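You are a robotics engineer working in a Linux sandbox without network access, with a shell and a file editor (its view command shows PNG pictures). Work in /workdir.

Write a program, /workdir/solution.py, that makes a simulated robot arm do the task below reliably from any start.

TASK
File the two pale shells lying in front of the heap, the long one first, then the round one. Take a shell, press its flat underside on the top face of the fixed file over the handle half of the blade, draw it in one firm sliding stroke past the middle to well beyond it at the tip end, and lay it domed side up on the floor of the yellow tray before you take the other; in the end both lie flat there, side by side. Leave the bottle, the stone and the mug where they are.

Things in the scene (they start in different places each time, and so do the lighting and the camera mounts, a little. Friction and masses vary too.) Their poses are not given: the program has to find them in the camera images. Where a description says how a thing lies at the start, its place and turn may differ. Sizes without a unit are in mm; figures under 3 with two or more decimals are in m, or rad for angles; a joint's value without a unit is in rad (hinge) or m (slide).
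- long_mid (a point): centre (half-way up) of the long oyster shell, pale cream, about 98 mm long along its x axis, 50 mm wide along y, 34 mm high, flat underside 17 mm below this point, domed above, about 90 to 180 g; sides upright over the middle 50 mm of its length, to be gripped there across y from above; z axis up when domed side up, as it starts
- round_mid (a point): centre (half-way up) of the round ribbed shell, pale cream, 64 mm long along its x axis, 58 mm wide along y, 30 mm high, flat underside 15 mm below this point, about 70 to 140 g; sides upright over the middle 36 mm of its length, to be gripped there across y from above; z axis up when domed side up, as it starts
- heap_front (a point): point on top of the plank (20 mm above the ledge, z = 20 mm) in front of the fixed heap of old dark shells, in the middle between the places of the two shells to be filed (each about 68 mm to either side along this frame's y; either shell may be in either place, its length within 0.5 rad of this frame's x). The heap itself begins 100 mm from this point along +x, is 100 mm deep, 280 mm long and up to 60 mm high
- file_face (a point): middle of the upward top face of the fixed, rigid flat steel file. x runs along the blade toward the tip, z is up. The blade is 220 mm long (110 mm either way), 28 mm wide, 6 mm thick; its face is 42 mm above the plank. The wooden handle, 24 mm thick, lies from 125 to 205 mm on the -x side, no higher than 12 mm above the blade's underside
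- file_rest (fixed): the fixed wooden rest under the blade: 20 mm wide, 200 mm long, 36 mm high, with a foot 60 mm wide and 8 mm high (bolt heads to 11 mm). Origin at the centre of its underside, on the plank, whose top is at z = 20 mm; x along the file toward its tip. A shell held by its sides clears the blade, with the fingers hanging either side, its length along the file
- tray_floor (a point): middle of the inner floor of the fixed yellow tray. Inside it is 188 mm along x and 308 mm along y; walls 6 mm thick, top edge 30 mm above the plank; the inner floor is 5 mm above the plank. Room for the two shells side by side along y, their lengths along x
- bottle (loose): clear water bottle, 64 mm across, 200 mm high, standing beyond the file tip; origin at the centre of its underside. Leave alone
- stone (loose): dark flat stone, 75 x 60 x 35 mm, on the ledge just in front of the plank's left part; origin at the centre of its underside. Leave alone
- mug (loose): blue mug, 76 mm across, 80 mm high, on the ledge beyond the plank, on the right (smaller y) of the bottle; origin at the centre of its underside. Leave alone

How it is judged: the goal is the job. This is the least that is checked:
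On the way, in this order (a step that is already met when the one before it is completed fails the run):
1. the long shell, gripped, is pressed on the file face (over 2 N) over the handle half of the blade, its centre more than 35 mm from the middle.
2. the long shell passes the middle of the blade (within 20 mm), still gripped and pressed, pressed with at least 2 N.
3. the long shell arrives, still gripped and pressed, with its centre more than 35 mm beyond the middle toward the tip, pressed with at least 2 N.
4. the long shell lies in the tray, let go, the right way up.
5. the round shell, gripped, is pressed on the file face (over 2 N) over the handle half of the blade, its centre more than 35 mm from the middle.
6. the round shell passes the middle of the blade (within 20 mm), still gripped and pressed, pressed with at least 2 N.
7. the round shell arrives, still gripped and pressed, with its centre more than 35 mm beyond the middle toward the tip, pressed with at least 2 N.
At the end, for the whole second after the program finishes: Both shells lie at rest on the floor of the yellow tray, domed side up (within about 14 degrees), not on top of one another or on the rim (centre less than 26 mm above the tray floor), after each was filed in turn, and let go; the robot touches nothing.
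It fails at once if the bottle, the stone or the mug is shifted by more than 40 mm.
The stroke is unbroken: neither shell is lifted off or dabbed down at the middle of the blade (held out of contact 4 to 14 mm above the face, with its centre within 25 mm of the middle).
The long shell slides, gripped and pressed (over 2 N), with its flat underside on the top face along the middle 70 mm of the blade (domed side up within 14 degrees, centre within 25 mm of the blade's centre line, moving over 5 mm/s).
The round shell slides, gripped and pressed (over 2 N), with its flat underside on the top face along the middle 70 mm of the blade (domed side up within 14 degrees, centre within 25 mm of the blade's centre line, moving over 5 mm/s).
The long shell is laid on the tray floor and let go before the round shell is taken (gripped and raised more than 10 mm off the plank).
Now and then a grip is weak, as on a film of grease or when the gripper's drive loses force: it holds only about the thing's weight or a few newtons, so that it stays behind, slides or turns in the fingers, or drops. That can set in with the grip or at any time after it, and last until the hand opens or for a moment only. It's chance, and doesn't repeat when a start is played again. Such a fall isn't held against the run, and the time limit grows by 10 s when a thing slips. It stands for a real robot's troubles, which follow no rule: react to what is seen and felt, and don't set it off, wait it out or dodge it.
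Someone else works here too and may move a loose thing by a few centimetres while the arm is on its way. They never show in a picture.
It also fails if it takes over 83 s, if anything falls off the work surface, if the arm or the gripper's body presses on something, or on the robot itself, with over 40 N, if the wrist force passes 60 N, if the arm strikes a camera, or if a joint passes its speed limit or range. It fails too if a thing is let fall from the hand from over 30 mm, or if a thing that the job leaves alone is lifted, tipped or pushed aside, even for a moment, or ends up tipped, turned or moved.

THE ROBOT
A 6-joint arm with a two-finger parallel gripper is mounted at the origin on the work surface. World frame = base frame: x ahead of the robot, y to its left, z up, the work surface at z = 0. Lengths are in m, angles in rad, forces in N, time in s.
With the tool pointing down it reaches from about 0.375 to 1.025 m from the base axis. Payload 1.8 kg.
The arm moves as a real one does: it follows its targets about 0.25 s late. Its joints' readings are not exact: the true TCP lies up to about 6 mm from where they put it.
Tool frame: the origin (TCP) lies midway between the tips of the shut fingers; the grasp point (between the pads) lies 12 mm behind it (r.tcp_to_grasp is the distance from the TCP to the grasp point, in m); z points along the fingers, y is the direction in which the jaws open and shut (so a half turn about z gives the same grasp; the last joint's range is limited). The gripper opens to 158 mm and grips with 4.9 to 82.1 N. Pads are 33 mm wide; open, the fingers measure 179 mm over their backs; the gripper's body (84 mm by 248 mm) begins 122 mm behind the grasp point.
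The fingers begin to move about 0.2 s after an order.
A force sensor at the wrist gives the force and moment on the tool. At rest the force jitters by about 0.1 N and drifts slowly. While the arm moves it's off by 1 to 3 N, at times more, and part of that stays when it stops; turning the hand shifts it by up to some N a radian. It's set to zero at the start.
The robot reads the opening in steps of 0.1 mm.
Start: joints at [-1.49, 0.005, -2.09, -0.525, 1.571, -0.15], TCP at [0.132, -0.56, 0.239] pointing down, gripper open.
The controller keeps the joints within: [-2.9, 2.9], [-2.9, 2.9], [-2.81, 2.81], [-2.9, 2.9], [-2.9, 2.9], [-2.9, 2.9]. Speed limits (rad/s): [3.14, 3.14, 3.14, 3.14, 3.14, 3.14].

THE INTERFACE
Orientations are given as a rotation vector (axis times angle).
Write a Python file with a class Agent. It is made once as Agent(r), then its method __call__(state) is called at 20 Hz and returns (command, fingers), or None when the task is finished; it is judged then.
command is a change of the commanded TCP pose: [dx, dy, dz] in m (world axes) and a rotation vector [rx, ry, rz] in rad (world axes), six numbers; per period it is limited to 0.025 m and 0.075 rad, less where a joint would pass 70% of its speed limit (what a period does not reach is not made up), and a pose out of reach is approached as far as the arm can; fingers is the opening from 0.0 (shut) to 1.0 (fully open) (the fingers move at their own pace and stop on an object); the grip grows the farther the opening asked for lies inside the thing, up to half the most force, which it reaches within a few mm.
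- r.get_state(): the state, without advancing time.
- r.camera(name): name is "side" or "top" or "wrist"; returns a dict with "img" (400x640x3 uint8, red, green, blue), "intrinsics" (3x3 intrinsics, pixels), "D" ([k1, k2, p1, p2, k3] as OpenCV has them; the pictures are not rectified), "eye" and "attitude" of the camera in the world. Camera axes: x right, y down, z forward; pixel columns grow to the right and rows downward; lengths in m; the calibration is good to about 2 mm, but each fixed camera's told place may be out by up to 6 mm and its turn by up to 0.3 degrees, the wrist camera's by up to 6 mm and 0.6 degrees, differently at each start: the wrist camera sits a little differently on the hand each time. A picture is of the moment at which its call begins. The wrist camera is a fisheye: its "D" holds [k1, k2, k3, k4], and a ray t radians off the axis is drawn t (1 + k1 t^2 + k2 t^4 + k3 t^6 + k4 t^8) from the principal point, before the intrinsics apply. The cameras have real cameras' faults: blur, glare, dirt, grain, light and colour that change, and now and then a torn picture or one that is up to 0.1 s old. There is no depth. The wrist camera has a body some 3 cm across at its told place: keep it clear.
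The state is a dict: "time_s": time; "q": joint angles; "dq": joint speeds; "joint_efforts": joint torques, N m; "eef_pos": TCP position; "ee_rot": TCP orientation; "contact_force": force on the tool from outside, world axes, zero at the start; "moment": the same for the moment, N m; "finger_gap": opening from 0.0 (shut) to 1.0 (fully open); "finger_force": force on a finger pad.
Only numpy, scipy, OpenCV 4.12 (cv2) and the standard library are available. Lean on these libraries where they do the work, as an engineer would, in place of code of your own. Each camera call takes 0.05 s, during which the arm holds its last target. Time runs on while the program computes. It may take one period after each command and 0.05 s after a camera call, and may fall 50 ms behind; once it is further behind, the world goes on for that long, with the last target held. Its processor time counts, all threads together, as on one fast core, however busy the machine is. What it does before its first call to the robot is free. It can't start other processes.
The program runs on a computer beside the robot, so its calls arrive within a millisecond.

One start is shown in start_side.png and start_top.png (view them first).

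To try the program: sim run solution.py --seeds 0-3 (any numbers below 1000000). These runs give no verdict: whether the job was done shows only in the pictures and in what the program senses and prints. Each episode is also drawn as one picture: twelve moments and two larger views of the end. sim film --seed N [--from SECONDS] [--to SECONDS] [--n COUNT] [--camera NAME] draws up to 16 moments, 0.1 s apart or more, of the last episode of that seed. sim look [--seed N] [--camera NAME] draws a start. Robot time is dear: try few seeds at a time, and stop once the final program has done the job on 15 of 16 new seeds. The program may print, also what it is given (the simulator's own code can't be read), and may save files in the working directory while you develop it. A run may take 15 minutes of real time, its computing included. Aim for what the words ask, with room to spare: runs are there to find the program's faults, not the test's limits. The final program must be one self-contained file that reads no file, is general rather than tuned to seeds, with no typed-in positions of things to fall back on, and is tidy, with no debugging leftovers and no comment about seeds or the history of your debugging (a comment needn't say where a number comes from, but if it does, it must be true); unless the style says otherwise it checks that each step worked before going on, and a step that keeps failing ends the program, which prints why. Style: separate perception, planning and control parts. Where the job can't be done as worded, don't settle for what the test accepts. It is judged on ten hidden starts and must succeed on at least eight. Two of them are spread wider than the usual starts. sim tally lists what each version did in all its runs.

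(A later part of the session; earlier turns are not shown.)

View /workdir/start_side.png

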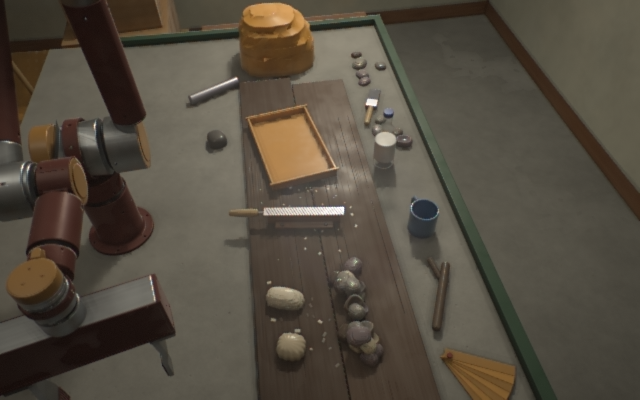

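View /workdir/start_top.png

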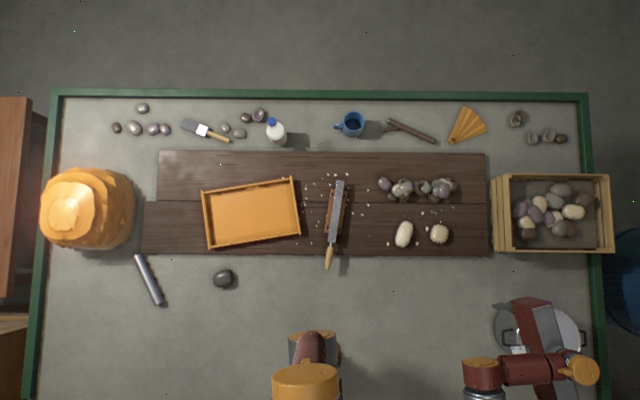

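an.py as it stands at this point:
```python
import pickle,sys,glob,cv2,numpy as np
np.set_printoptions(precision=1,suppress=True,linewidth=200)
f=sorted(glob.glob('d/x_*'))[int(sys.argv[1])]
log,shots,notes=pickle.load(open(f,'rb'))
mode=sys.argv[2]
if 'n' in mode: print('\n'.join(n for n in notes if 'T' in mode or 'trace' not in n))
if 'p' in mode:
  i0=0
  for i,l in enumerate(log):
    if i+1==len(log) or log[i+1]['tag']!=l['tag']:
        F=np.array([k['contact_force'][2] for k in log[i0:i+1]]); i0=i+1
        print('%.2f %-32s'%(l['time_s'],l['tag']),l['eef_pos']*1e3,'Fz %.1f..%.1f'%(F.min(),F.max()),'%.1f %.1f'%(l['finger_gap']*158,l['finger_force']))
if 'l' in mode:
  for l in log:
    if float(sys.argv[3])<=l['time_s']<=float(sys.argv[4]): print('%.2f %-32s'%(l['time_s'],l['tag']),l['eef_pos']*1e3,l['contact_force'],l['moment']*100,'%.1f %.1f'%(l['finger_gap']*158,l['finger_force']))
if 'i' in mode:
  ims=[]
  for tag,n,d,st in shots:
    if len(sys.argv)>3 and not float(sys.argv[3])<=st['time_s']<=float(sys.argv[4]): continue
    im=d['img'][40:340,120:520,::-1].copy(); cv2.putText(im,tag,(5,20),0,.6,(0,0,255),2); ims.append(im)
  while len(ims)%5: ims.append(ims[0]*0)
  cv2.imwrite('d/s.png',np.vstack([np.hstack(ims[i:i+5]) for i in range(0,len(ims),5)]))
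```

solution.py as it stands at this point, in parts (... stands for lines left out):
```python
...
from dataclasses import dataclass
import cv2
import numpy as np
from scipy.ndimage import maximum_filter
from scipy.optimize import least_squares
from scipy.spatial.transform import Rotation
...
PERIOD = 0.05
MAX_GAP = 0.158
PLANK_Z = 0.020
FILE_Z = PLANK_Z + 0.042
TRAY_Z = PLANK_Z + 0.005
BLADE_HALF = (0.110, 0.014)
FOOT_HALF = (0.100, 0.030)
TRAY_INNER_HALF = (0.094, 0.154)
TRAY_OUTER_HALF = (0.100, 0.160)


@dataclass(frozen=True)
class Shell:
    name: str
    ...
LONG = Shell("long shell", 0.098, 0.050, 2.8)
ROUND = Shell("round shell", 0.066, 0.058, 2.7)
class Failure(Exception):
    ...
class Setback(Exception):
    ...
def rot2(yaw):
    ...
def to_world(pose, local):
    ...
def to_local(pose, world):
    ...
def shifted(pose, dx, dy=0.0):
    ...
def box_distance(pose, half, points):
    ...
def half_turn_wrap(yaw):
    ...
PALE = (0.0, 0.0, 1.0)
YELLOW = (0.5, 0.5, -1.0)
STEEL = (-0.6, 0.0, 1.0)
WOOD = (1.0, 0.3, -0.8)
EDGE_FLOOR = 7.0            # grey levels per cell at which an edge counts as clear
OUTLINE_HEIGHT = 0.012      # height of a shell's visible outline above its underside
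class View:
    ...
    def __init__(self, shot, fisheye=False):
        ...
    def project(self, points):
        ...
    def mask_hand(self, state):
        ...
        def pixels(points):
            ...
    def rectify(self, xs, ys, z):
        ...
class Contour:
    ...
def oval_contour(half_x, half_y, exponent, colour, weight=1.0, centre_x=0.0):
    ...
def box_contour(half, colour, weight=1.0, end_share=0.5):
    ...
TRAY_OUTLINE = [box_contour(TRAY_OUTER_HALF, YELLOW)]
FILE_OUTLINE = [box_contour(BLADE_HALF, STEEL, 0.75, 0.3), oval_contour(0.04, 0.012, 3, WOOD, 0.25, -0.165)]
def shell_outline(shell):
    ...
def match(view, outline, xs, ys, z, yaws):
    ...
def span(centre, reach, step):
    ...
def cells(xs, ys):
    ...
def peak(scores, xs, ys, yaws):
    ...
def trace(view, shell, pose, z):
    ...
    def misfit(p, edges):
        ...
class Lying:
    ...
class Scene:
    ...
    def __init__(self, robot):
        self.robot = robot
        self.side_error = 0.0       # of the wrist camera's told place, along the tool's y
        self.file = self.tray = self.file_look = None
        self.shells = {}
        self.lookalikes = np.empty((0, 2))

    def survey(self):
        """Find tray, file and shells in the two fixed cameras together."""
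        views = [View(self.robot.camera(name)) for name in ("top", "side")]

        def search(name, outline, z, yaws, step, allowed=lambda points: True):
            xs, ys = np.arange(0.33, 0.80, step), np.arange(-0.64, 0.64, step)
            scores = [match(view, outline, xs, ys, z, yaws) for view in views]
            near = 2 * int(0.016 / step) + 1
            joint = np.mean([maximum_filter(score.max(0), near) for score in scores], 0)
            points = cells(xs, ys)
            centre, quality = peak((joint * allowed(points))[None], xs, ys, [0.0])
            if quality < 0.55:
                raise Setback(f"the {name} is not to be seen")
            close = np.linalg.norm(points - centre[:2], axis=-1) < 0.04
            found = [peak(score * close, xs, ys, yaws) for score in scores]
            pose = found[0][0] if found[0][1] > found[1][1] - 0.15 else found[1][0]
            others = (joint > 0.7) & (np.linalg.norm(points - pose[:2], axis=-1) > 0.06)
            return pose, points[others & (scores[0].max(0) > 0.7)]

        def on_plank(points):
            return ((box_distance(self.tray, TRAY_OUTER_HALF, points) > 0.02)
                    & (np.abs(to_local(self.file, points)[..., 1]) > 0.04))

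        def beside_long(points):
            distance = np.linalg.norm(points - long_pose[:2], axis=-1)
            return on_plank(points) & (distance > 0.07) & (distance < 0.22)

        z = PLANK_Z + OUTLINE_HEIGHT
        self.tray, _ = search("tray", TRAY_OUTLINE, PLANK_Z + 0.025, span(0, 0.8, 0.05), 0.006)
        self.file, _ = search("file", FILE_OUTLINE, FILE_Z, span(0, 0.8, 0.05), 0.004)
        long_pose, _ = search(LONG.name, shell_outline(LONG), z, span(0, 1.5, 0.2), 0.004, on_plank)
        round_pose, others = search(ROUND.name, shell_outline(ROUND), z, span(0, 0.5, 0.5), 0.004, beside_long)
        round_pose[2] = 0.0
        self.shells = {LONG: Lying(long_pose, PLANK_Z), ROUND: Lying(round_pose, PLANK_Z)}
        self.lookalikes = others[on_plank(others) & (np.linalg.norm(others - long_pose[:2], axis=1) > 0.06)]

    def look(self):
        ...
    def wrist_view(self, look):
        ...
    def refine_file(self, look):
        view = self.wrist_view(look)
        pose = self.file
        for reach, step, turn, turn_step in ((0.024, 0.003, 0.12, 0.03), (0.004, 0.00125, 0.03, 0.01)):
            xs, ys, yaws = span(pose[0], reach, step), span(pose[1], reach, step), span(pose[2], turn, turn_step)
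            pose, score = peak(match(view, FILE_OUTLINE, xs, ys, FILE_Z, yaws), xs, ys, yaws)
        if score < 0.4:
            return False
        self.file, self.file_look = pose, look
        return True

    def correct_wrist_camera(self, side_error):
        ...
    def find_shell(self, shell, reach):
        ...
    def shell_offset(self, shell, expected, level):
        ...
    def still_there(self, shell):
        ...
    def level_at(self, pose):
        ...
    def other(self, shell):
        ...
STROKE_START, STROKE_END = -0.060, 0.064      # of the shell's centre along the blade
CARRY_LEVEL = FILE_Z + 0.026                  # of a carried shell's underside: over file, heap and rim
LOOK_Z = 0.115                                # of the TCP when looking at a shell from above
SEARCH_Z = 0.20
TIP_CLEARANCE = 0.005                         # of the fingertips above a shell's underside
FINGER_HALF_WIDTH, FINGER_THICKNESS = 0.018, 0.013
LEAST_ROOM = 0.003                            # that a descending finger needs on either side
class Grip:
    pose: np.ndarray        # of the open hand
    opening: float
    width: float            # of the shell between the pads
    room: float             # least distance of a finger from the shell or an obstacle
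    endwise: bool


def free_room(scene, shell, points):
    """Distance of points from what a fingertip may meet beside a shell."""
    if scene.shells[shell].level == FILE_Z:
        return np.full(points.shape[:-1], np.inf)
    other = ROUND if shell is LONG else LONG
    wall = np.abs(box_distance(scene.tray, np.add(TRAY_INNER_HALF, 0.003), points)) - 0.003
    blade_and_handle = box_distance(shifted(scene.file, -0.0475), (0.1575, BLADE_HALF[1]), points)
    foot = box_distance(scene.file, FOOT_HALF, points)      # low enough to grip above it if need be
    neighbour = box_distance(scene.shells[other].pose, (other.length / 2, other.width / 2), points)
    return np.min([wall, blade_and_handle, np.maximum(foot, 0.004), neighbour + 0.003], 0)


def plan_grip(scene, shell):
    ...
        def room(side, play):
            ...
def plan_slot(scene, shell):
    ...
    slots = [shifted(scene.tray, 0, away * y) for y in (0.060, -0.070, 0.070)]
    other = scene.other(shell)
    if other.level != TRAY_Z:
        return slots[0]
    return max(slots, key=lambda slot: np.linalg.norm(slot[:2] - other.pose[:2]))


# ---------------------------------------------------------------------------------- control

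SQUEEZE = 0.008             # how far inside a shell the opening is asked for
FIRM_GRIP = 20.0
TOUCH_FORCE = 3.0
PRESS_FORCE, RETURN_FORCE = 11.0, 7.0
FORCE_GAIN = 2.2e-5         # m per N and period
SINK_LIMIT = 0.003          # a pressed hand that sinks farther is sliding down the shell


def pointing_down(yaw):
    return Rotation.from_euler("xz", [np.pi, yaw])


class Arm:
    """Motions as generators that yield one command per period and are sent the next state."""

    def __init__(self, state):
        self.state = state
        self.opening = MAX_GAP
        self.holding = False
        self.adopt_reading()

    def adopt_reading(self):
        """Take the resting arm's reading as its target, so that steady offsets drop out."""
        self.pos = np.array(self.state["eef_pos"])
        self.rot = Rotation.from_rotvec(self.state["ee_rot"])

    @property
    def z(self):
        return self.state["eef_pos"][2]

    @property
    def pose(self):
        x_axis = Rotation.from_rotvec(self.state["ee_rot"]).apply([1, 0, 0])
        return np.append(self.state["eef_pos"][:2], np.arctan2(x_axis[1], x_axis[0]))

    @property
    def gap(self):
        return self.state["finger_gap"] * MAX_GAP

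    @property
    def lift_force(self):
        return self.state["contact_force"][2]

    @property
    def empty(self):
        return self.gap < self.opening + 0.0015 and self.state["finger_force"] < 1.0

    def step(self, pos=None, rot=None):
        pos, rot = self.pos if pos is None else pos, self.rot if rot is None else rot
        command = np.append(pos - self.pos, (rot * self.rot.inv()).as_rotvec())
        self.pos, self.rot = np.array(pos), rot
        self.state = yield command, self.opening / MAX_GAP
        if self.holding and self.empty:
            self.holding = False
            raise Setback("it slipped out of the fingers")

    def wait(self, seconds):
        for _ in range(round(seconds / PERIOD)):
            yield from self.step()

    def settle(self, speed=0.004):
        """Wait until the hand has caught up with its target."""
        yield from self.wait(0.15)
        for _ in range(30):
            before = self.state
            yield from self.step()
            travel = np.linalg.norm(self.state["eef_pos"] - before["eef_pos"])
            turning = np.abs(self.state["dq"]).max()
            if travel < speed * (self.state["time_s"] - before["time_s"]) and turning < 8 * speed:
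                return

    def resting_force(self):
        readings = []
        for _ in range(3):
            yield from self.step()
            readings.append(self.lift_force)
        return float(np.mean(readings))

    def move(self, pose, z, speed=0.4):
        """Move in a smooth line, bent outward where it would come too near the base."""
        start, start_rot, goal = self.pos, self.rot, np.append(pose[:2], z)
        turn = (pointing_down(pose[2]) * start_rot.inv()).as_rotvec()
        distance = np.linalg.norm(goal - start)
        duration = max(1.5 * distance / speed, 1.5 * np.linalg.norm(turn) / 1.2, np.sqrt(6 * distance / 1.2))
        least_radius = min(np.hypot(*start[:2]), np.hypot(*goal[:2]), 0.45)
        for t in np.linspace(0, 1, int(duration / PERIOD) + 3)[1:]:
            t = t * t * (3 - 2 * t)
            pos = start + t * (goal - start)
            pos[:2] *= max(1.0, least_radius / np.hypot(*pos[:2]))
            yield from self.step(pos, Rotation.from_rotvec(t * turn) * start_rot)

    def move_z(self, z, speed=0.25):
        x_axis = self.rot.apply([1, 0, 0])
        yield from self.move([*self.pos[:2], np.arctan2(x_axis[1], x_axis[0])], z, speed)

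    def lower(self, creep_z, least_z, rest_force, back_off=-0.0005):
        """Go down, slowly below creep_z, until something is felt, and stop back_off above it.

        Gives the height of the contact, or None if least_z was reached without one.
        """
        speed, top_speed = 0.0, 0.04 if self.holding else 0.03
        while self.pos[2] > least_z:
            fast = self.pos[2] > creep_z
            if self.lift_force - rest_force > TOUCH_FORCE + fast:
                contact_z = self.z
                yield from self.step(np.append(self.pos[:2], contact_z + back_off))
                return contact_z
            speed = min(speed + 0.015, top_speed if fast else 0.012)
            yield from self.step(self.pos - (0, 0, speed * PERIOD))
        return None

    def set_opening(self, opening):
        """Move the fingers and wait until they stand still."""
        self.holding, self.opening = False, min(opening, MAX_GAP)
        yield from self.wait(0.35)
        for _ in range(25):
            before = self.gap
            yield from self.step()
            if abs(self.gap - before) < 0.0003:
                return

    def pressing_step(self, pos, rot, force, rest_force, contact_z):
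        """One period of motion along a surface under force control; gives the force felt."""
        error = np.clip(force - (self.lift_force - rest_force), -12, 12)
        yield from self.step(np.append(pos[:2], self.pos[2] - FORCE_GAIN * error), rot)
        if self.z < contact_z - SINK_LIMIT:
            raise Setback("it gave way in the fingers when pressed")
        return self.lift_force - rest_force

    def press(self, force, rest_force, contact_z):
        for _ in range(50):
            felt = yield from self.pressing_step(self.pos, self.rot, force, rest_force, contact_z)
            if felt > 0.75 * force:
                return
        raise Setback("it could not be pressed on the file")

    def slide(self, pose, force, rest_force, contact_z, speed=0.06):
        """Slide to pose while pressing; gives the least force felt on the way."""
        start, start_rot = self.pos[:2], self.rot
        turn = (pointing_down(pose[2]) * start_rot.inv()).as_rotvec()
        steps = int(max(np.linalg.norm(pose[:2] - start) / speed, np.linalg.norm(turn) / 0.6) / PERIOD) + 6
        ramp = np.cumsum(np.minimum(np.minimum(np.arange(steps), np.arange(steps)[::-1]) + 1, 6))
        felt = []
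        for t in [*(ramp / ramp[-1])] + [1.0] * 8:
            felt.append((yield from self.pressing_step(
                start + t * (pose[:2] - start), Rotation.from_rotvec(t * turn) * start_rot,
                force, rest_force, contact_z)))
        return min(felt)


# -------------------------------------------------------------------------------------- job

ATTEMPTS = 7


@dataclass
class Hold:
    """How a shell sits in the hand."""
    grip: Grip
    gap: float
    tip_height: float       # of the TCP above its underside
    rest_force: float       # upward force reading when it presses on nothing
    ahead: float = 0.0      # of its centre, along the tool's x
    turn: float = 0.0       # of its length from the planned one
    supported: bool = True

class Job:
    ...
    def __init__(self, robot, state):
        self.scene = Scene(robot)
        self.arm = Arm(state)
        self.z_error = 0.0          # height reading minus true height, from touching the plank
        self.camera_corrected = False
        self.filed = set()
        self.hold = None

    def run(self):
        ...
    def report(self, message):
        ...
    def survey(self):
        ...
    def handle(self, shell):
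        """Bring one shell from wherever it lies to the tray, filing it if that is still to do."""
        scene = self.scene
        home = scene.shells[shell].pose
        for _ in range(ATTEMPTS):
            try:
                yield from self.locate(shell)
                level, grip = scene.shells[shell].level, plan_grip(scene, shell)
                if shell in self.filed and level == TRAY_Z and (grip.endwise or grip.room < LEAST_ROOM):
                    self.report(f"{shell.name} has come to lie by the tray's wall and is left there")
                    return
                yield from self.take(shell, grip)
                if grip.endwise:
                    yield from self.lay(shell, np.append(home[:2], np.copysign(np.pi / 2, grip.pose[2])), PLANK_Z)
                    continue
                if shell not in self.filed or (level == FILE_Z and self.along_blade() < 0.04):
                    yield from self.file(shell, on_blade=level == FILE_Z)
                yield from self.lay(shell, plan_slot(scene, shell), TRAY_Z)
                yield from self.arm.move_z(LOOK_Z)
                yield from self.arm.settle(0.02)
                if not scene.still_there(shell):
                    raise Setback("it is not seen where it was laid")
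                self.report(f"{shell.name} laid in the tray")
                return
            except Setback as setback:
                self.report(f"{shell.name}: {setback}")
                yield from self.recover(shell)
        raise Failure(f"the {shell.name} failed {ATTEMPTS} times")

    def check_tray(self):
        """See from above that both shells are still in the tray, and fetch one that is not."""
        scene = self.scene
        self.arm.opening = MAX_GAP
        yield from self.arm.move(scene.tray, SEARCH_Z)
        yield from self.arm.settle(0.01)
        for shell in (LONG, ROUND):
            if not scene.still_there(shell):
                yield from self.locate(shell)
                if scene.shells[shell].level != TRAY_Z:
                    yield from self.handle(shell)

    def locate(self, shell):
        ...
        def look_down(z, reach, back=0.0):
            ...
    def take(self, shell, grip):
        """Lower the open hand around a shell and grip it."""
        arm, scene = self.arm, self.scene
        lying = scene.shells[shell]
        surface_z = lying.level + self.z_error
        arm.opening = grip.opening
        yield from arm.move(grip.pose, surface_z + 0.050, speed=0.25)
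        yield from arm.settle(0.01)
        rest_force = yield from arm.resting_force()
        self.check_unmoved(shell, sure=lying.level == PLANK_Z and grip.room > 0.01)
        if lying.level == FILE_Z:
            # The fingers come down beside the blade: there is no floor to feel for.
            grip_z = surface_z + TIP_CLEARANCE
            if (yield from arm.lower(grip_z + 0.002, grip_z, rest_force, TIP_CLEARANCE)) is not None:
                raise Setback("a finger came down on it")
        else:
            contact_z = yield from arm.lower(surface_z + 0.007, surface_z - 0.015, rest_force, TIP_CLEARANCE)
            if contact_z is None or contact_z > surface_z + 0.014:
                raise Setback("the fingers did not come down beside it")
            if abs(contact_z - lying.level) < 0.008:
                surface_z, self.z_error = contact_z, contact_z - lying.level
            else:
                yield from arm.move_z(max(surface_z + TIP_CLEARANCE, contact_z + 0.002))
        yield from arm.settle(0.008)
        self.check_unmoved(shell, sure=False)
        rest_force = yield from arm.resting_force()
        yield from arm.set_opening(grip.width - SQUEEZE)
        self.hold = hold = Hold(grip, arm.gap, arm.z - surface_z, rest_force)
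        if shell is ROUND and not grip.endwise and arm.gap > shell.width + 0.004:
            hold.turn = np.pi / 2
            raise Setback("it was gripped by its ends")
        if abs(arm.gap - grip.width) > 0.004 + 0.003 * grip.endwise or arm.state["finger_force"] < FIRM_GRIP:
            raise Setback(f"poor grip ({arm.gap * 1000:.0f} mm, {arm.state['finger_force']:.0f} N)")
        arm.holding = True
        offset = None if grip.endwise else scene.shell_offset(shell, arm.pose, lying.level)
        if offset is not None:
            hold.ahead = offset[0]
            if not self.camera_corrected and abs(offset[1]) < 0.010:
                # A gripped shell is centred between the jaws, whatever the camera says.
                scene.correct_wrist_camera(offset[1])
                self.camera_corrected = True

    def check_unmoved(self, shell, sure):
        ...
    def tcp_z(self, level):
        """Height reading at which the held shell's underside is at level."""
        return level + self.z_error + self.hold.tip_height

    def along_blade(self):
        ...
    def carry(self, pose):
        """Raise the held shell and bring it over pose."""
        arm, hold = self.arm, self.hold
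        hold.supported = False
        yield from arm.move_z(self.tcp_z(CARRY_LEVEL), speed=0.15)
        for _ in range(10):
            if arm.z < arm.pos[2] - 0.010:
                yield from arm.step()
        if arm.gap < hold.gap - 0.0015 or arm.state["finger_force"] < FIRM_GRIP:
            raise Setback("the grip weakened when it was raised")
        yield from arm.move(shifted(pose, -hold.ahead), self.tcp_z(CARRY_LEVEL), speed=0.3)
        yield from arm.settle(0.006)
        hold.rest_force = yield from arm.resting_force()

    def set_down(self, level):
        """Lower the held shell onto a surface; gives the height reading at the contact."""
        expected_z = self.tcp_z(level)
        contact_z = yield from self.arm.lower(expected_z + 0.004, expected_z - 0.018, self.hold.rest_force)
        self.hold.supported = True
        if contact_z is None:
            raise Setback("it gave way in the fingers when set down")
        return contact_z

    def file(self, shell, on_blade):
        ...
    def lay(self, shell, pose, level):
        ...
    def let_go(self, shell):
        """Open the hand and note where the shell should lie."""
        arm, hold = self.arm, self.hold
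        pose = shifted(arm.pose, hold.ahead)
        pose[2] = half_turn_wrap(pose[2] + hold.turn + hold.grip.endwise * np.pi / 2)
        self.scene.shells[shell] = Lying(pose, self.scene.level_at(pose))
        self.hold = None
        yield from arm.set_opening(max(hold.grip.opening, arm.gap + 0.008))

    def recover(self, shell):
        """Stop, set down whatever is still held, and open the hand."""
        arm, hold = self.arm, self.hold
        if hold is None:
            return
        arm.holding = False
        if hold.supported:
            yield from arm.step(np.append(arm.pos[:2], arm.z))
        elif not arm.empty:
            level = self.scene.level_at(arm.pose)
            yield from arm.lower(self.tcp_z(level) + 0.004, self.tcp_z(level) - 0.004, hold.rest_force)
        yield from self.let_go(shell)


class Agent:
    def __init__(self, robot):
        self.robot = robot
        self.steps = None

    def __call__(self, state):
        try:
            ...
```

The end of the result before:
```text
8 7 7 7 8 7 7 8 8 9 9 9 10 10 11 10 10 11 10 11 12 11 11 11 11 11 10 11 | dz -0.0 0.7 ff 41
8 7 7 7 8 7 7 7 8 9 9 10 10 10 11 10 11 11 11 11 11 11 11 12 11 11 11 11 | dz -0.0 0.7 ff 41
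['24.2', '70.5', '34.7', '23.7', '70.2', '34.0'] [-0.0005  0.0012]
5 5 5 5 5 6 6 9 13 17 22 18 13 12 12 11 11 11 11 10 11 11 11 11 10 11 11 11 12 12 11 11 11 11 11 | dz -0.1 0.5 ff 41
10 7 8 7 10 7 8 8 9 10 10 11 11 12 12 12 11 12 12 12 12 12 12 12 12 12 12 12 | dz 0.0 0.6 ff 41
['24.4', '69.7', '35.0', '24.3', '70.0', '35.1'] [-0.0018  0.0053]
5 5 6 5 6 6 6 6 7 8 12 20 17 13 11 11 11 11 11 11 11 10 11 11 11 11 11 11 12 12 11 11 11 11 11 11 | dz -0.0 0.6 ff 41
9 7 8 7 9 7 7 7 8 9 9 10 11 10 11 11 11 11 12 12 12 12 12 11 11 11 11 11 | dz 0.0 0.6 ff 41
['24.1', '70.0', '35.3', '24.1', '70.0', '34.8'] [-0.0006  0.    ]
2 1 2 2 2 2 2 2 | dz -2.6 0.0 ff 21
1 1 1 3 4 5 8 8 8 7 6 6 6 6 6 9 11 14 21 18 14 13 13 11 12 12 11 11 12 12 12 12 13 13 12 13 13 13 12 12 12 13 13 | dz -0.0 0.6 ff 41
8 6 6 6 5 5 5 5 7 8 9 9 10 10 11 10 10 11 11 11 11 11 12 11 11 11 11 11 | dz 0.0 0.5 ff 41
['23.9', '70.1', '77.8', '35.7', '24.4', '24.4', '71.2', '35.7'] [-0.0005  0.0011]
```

```bash
cd /workdir; python3 - <<'E'
s=open('solution.py').read()
def rep(a,b):
    global s
    assert s.count(a)==1,(s.count(a),a); s=s.replace(a,b)
rep("self.file = self.tray = self.file_look = None","self.file = self.tray = self.heap = self.file_look = None")
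rep("self.file, self.file_look = pose, look","self.file, self.file_look = pose, look")
rep('''        self.lookalikes = others[''','''        between = long_pose[:2] - round_pose[:2]
        front = np.append((long_pose + round_pose)[:2] / 2, half_turn_wrap(np.arctan2(-between[0], between[1])))
        self.heap = shifted(front, 0.100 + HEAP_HALF[0])
        self.lookalikes = others[''')
rep("TRAY_INNER_HALF = (","HEAP_HALF = (0.050, 0.140)\nTRAY_INNER_HALF = (")
rep('''    blade_and_handle = box_distance(shifted(scene.file, -0.0475), (0.1575, BLADE_HALF[1]), points)
''','')
rep("np.min([wall, blade_and_handle,","np.min([wall, file_distance(scene, points),")
rep('''def free_room(''','''def file_distance(scene, points):
    """Distance of points from the blade and its handle."""
    return box_distance(shifted(scene.file, -0.0475), (0.1575, BLADE_HALF[1]), points)


def free_room(''')
rep('''# ---------------------------------------------------------------------------------- control
''','''def plan_refuge(scene, shell, hand, goal):
    """The place nearest the hand, on the way from a shell's last place to goal, where it can be put."""
    way = np.linspace(scene.shells[shell].pose, goal, 30)
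    free = ((box_distance(scene.tray, TRAY_OUTER_HALF, way) > 0.07)
            & (file_distance(scene, way) > 0.08)
            & (box_distance(scene.heap, HEAP_HALF, way) > 0.08)
            & (np.linalg.norm(way[:, :2] - scene.other(shell).pose[:2], axis=1) > 0.11))
    way[1:-1, 2] = hand[2]
    free[[0, -1]] = True
    return min(way[free], key=lambda pose: np.linalg.norm(pose[:2] - hand[:2]))


# ---------------------------------------------------------------------------------- control
''')
rep("FIRM_GRIP = 20.0\n","FIRM_GRIP = 30.0\n")
rep('''        self.holding = False
        self.adopt_reading()''','''        self.holding = False        # whether an empty hand is a setback
        self.firm_gap = None        # gap of the grip that is to stay firm
        self.adopt_reading()''')
rep('''            self.holding = False
            raise Setback("it slipped out of the fingers")
''','''            self.holding, self.firm_gap = False, None
            raise Setback("it slipped out of the fingers")
        if self.firm_gap and (self.state["finger_force"] < FIRM_GRIP or self.gap < self.firm_gap - 0.002):
            self.firm_gap = None
            raise Setback("the grip has weakened")
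''')
rep("self.holding, self.opening = False, min(opening, MAX_GAP)","self.holding, self.firm_gap, self.opening = False, None, min(opening, MAX_GAP)")
rep('''    def move(self, pose, z, speed=0.4):''','''    def halt_z(self):
        """Stop rising or sinking where the hand is."""
        yield from self.step(np.append(self.pos[:2], np.clip(self.z, self.pos[2] - 0.024, self.pos[2] + 0.024)))

    def move(self, pose, z, speed=0.4):''')
rep('''    gap: float
    tip_height''','''    tip_height''')
rep("    supported: bool = True\n","    goal: np.ndarray = None     # where it is being carried; None while it rests on something\n")
rep("Hold(grip, arm.gap, arm.z","Hold(grip, arm.z")
rep("        arm.holding = True\n","        arm.holding, arm.firm_gap = True, arm.gap\n")
rep('''        hold.supported = False
''','''        hold.goal = pose
''')
rep('''        if arm.gap < hold.gap - 0.0015 or arm.state["finger_force"] < FIRM_GRIP:
            raise Setback("the grip weakened when it was raised")
''','')
rep('''expected_z - 0.018, self.hold.rest_force)
        self.hold.supported = True''','''expected_z - 0.012, self.hold.rest_force)
        self.hold.goal = None''')
rep('''        yield from arm.settle(0.008)
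        self.check_unmoved''','''        yield from arm.wait(0.15)
        yield from arm.settle(0.008)
        self.check_unmoved''')
rep('''        self.filed = set()
''','''        self.filed, self.laid = set(), set()
''')
rep('''                if shell in self.filed and level == TRAY_Z and (''','''                if shell in self.laid and level == TRAY_Z:
                    break
                if shell in self.filed and level == TRAY_Z and (''')
rep('''                if not scene.still_there(shell):
                    raise Setback("it is not seen where it was laid")
                self.report(f"{shell.name} laid in the tray")
                return
''','''                if scene.still_there(shell):
                    break
                raise Setback("it is not seen where it was laid")
''')
rep('''        raise Failure(f"the {shell.name} failed {ATTEMPTS} times")
''','''        else:
            raise Failure(f"the {shell.name} failed {ATTEMPTS} times")
        self.report(f"{shell.name} laid in the tray")
''')
rep('''        self.scene.shells[shell] = Lying(pose, self.scene.level_at(pose))
        self.hold = None
''','''        level = self.scene.level_at(pose)
        self.scene.shells[shell] = Lying(pose, level)
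        self.laid.discard(shell)
        if level == TRAY_Z and hold.goal is None and shell in self.filed and not arm.empty:
            self.laid.add(shell)
        self.hold = None
''')
i=s.index("        arm.holding = False\n        if hold.supported"); j=s.index("class Agent:")
s=s[:i]+'''        arm.firm_gap = None
        try:
            yield from arm.halt_z()
            if hold.goal is not None and arm.holding:
                heading = np.append(arm.pos[:2], arm.pose[2])
                refuge = plan_refuge(self.scene, shell, shifted(heading, hold.ahead), hold.goal)
                target = shifted(refuge, -hold.ahead)
                if np.linalg.norm(target[:2] - arm.pose[:2]) > 0.008:
                    yield from arm.move_z(self.tcp_z(CARRY_LEVEL))
                    yield from arm.move(target, self.tcp_z(CARRY_LEVEL), speed=0.25)
                    yield from arm.settle(0.02)
                    hold.rest_force = yield from arm.resting_force()
                yield from self.set_down(self.scene.level_at(refuge))
        except Setback as setback:
            self.report(f"{shell.name}: {setback}")
        yield from self.let_go(shell)


'''+s[j:]
rep('''    def move_z(self, z, speed=0.25):
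''','''    def move_z(self, z, speed=0.25):
''')
rep('''                    yield from arm.move_z(self.tcp_z(CARRY_LEVEL))
                    yield from arm.move(target, self.tcp_z(CARRY_LEVEL), speed=0.25)
''','''                    yield from arm.move(target, arm.pos[2], speed=0.25)
''')
open('solution.py','w').write(s)
E
cat > inject.py <<'E'

_plan=PLAN; _cnt=[0]
def inject(s,st,tag,out):
    if _cnt[0]>0:
        _cnt[0]-=1; return out[0],_cnt[1]
    if not _plan: return out
    job=s.steps.gi_frame.f_locals['self']; sc=job.scene
    if sc.file is None or job.hold is None: return out
    want,lat,n=_plan[0]
    if tag==want and len(job.laid)==n:
        v=abs(to_local(sc.file,st['eef_pos'])[1])
        if (lat>0 and v>lat) or (lat<0 and v<-lat) or (lat==0 and job.along_blade()>-0.02):
            _plan.pop(0); _cnt[:]=[3,st['finger_gap']+0.004/MAX_GAP]; print('INJECT',st['time_s'],tag,v); return out[0],_cnt[1]
    return out
E
mk(){ (cat solution.py harness.py; sed "s|PLAN|$1|" inject.py) > dev.py; }
mk "[('file/carry/move',-0.2,0),('file/slide/pressing_step',0,0),('lay/carry/move',0.06,1)]"; sim run dev.py --seeds 1;  python3 an.py -1 ni
```

View /workdir/d/s.png

```text
seed 1: stopped at 83.00 s: out of time (83.0 s, 1.1 s of it while the program computed)
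  peaks (forces smoothed over 0.04 s; joint_speed as a share of its limit): {'wrist_N': 21.51, 'joint_speed': 0.36}
  printed:
    INJECT 12.65 file/carry/move 0.19240082541205236
     12.9 s  long shell: the grip has weakened
     13.2 s  long shell: it slipped out of the fingers
    INJECT 24.1 file/slide/pressing_step 0.0016990335096521187
     24.4 s  long shell: the grip has weakened
     36.2 s  long shell filed from -59 to 62 mm, with at least 8.8 N
     43.2 s  long shell laid in the tray
     58.0 s  round shell filed from -58 to 64 mm, with at least 6.1 N
    INJECT 59.3 lay/carry/move 0.06650474091562436
     59.5 s  round shell: the grip has weakened
     59.9 s  round shell: it slipped out of the fingers
seed 1 drawn, picture: /workdir/pics/film_10_1.png
1 run
1.1 survey  (None, array([ 0.494, -0.012,  0.25 ]), array([0.564, 0.338, 0.   ]), [array([ 0.506, -0.376, -0.4  ]), array([ 0.522, -0.24 ,  0.   ])], 13)
4.1 refine_file  (True, array([ 0.497, -0.021,  0.27 ]), array([0.564, 0.338, 0.   ]), [array([ 0.506, -0.376, -0.4  ]), array([ 0.522, -0.24 ,  0.   ])], 13)
6.3 find_shell long shell (True, Lying(pose=array([ 0.5097, -0.3866, -0.3804]), level=0.02))
7.5 shell_offset long shell [-0.001  0.   ]
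10.1 shell_offset long shell [-0.0017  0.    ]
10.7 shell_offset long shell [-0.0019  0.0053]
14.7 find_shell long shell (True, Lying(pose=array([ 0.4777, -0.132 ,  0.0825]), level=0.02))
15.9 shell_offset long shell [-0.001   0.0001]
18.8 shell_offset long shell [-0.0017  0.0003]
19.4 shell_offset long shell [-0.0009 -0.0002]
21.8 shell_offset long shell [-0.0006 -0.0003]
26.5 find_shell long shell (True, Lying(pose=array([ 0.4961, -0.0242,  0.2891]), level=0.062))
27.4 shell_offset long shell [-0.0001  0.0003]
29.4 shell_offset long shell [-0.0009  0.0001]
30.1 shell_offset long shell [-0.0008 -0.0002]
36.3 shell_offset long shell [-0.0006 -0.0001]
43.2 still_there long shell True
46.4 find_shell round shell (True, Lying(pose=array([ 0.5252, -0.2573,  0.2304]), level=0.02))
47.5 shell_offset round shell [-0.0005 -0.0004]
50.4 shell_offset round shell [-0.0011 -0.0003]
51.0 shell_offset round shell [-0.0002 -0.0005]
53.9 shell_offset round shell [-0.0002 -0.0005]
58.0 shell_offset round shell [-0.0002 -0.0005]
61.8 find_shell round shell (True, Lying(pose=array([0.5737, 0.1351, 0.0364]), level=0.02))
64.5 shell_offset round shell [0.0028 0.006 ]
67.4 shell_offset round shell [0.0026 0.0064]
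77.7 find_shell round shell (True, Lying(pose=array([ 0.5203, -0.24  ,  0.0283]), level=0.02))
78.8 shell_offset round shell [-0.0003 -0.    ]
```

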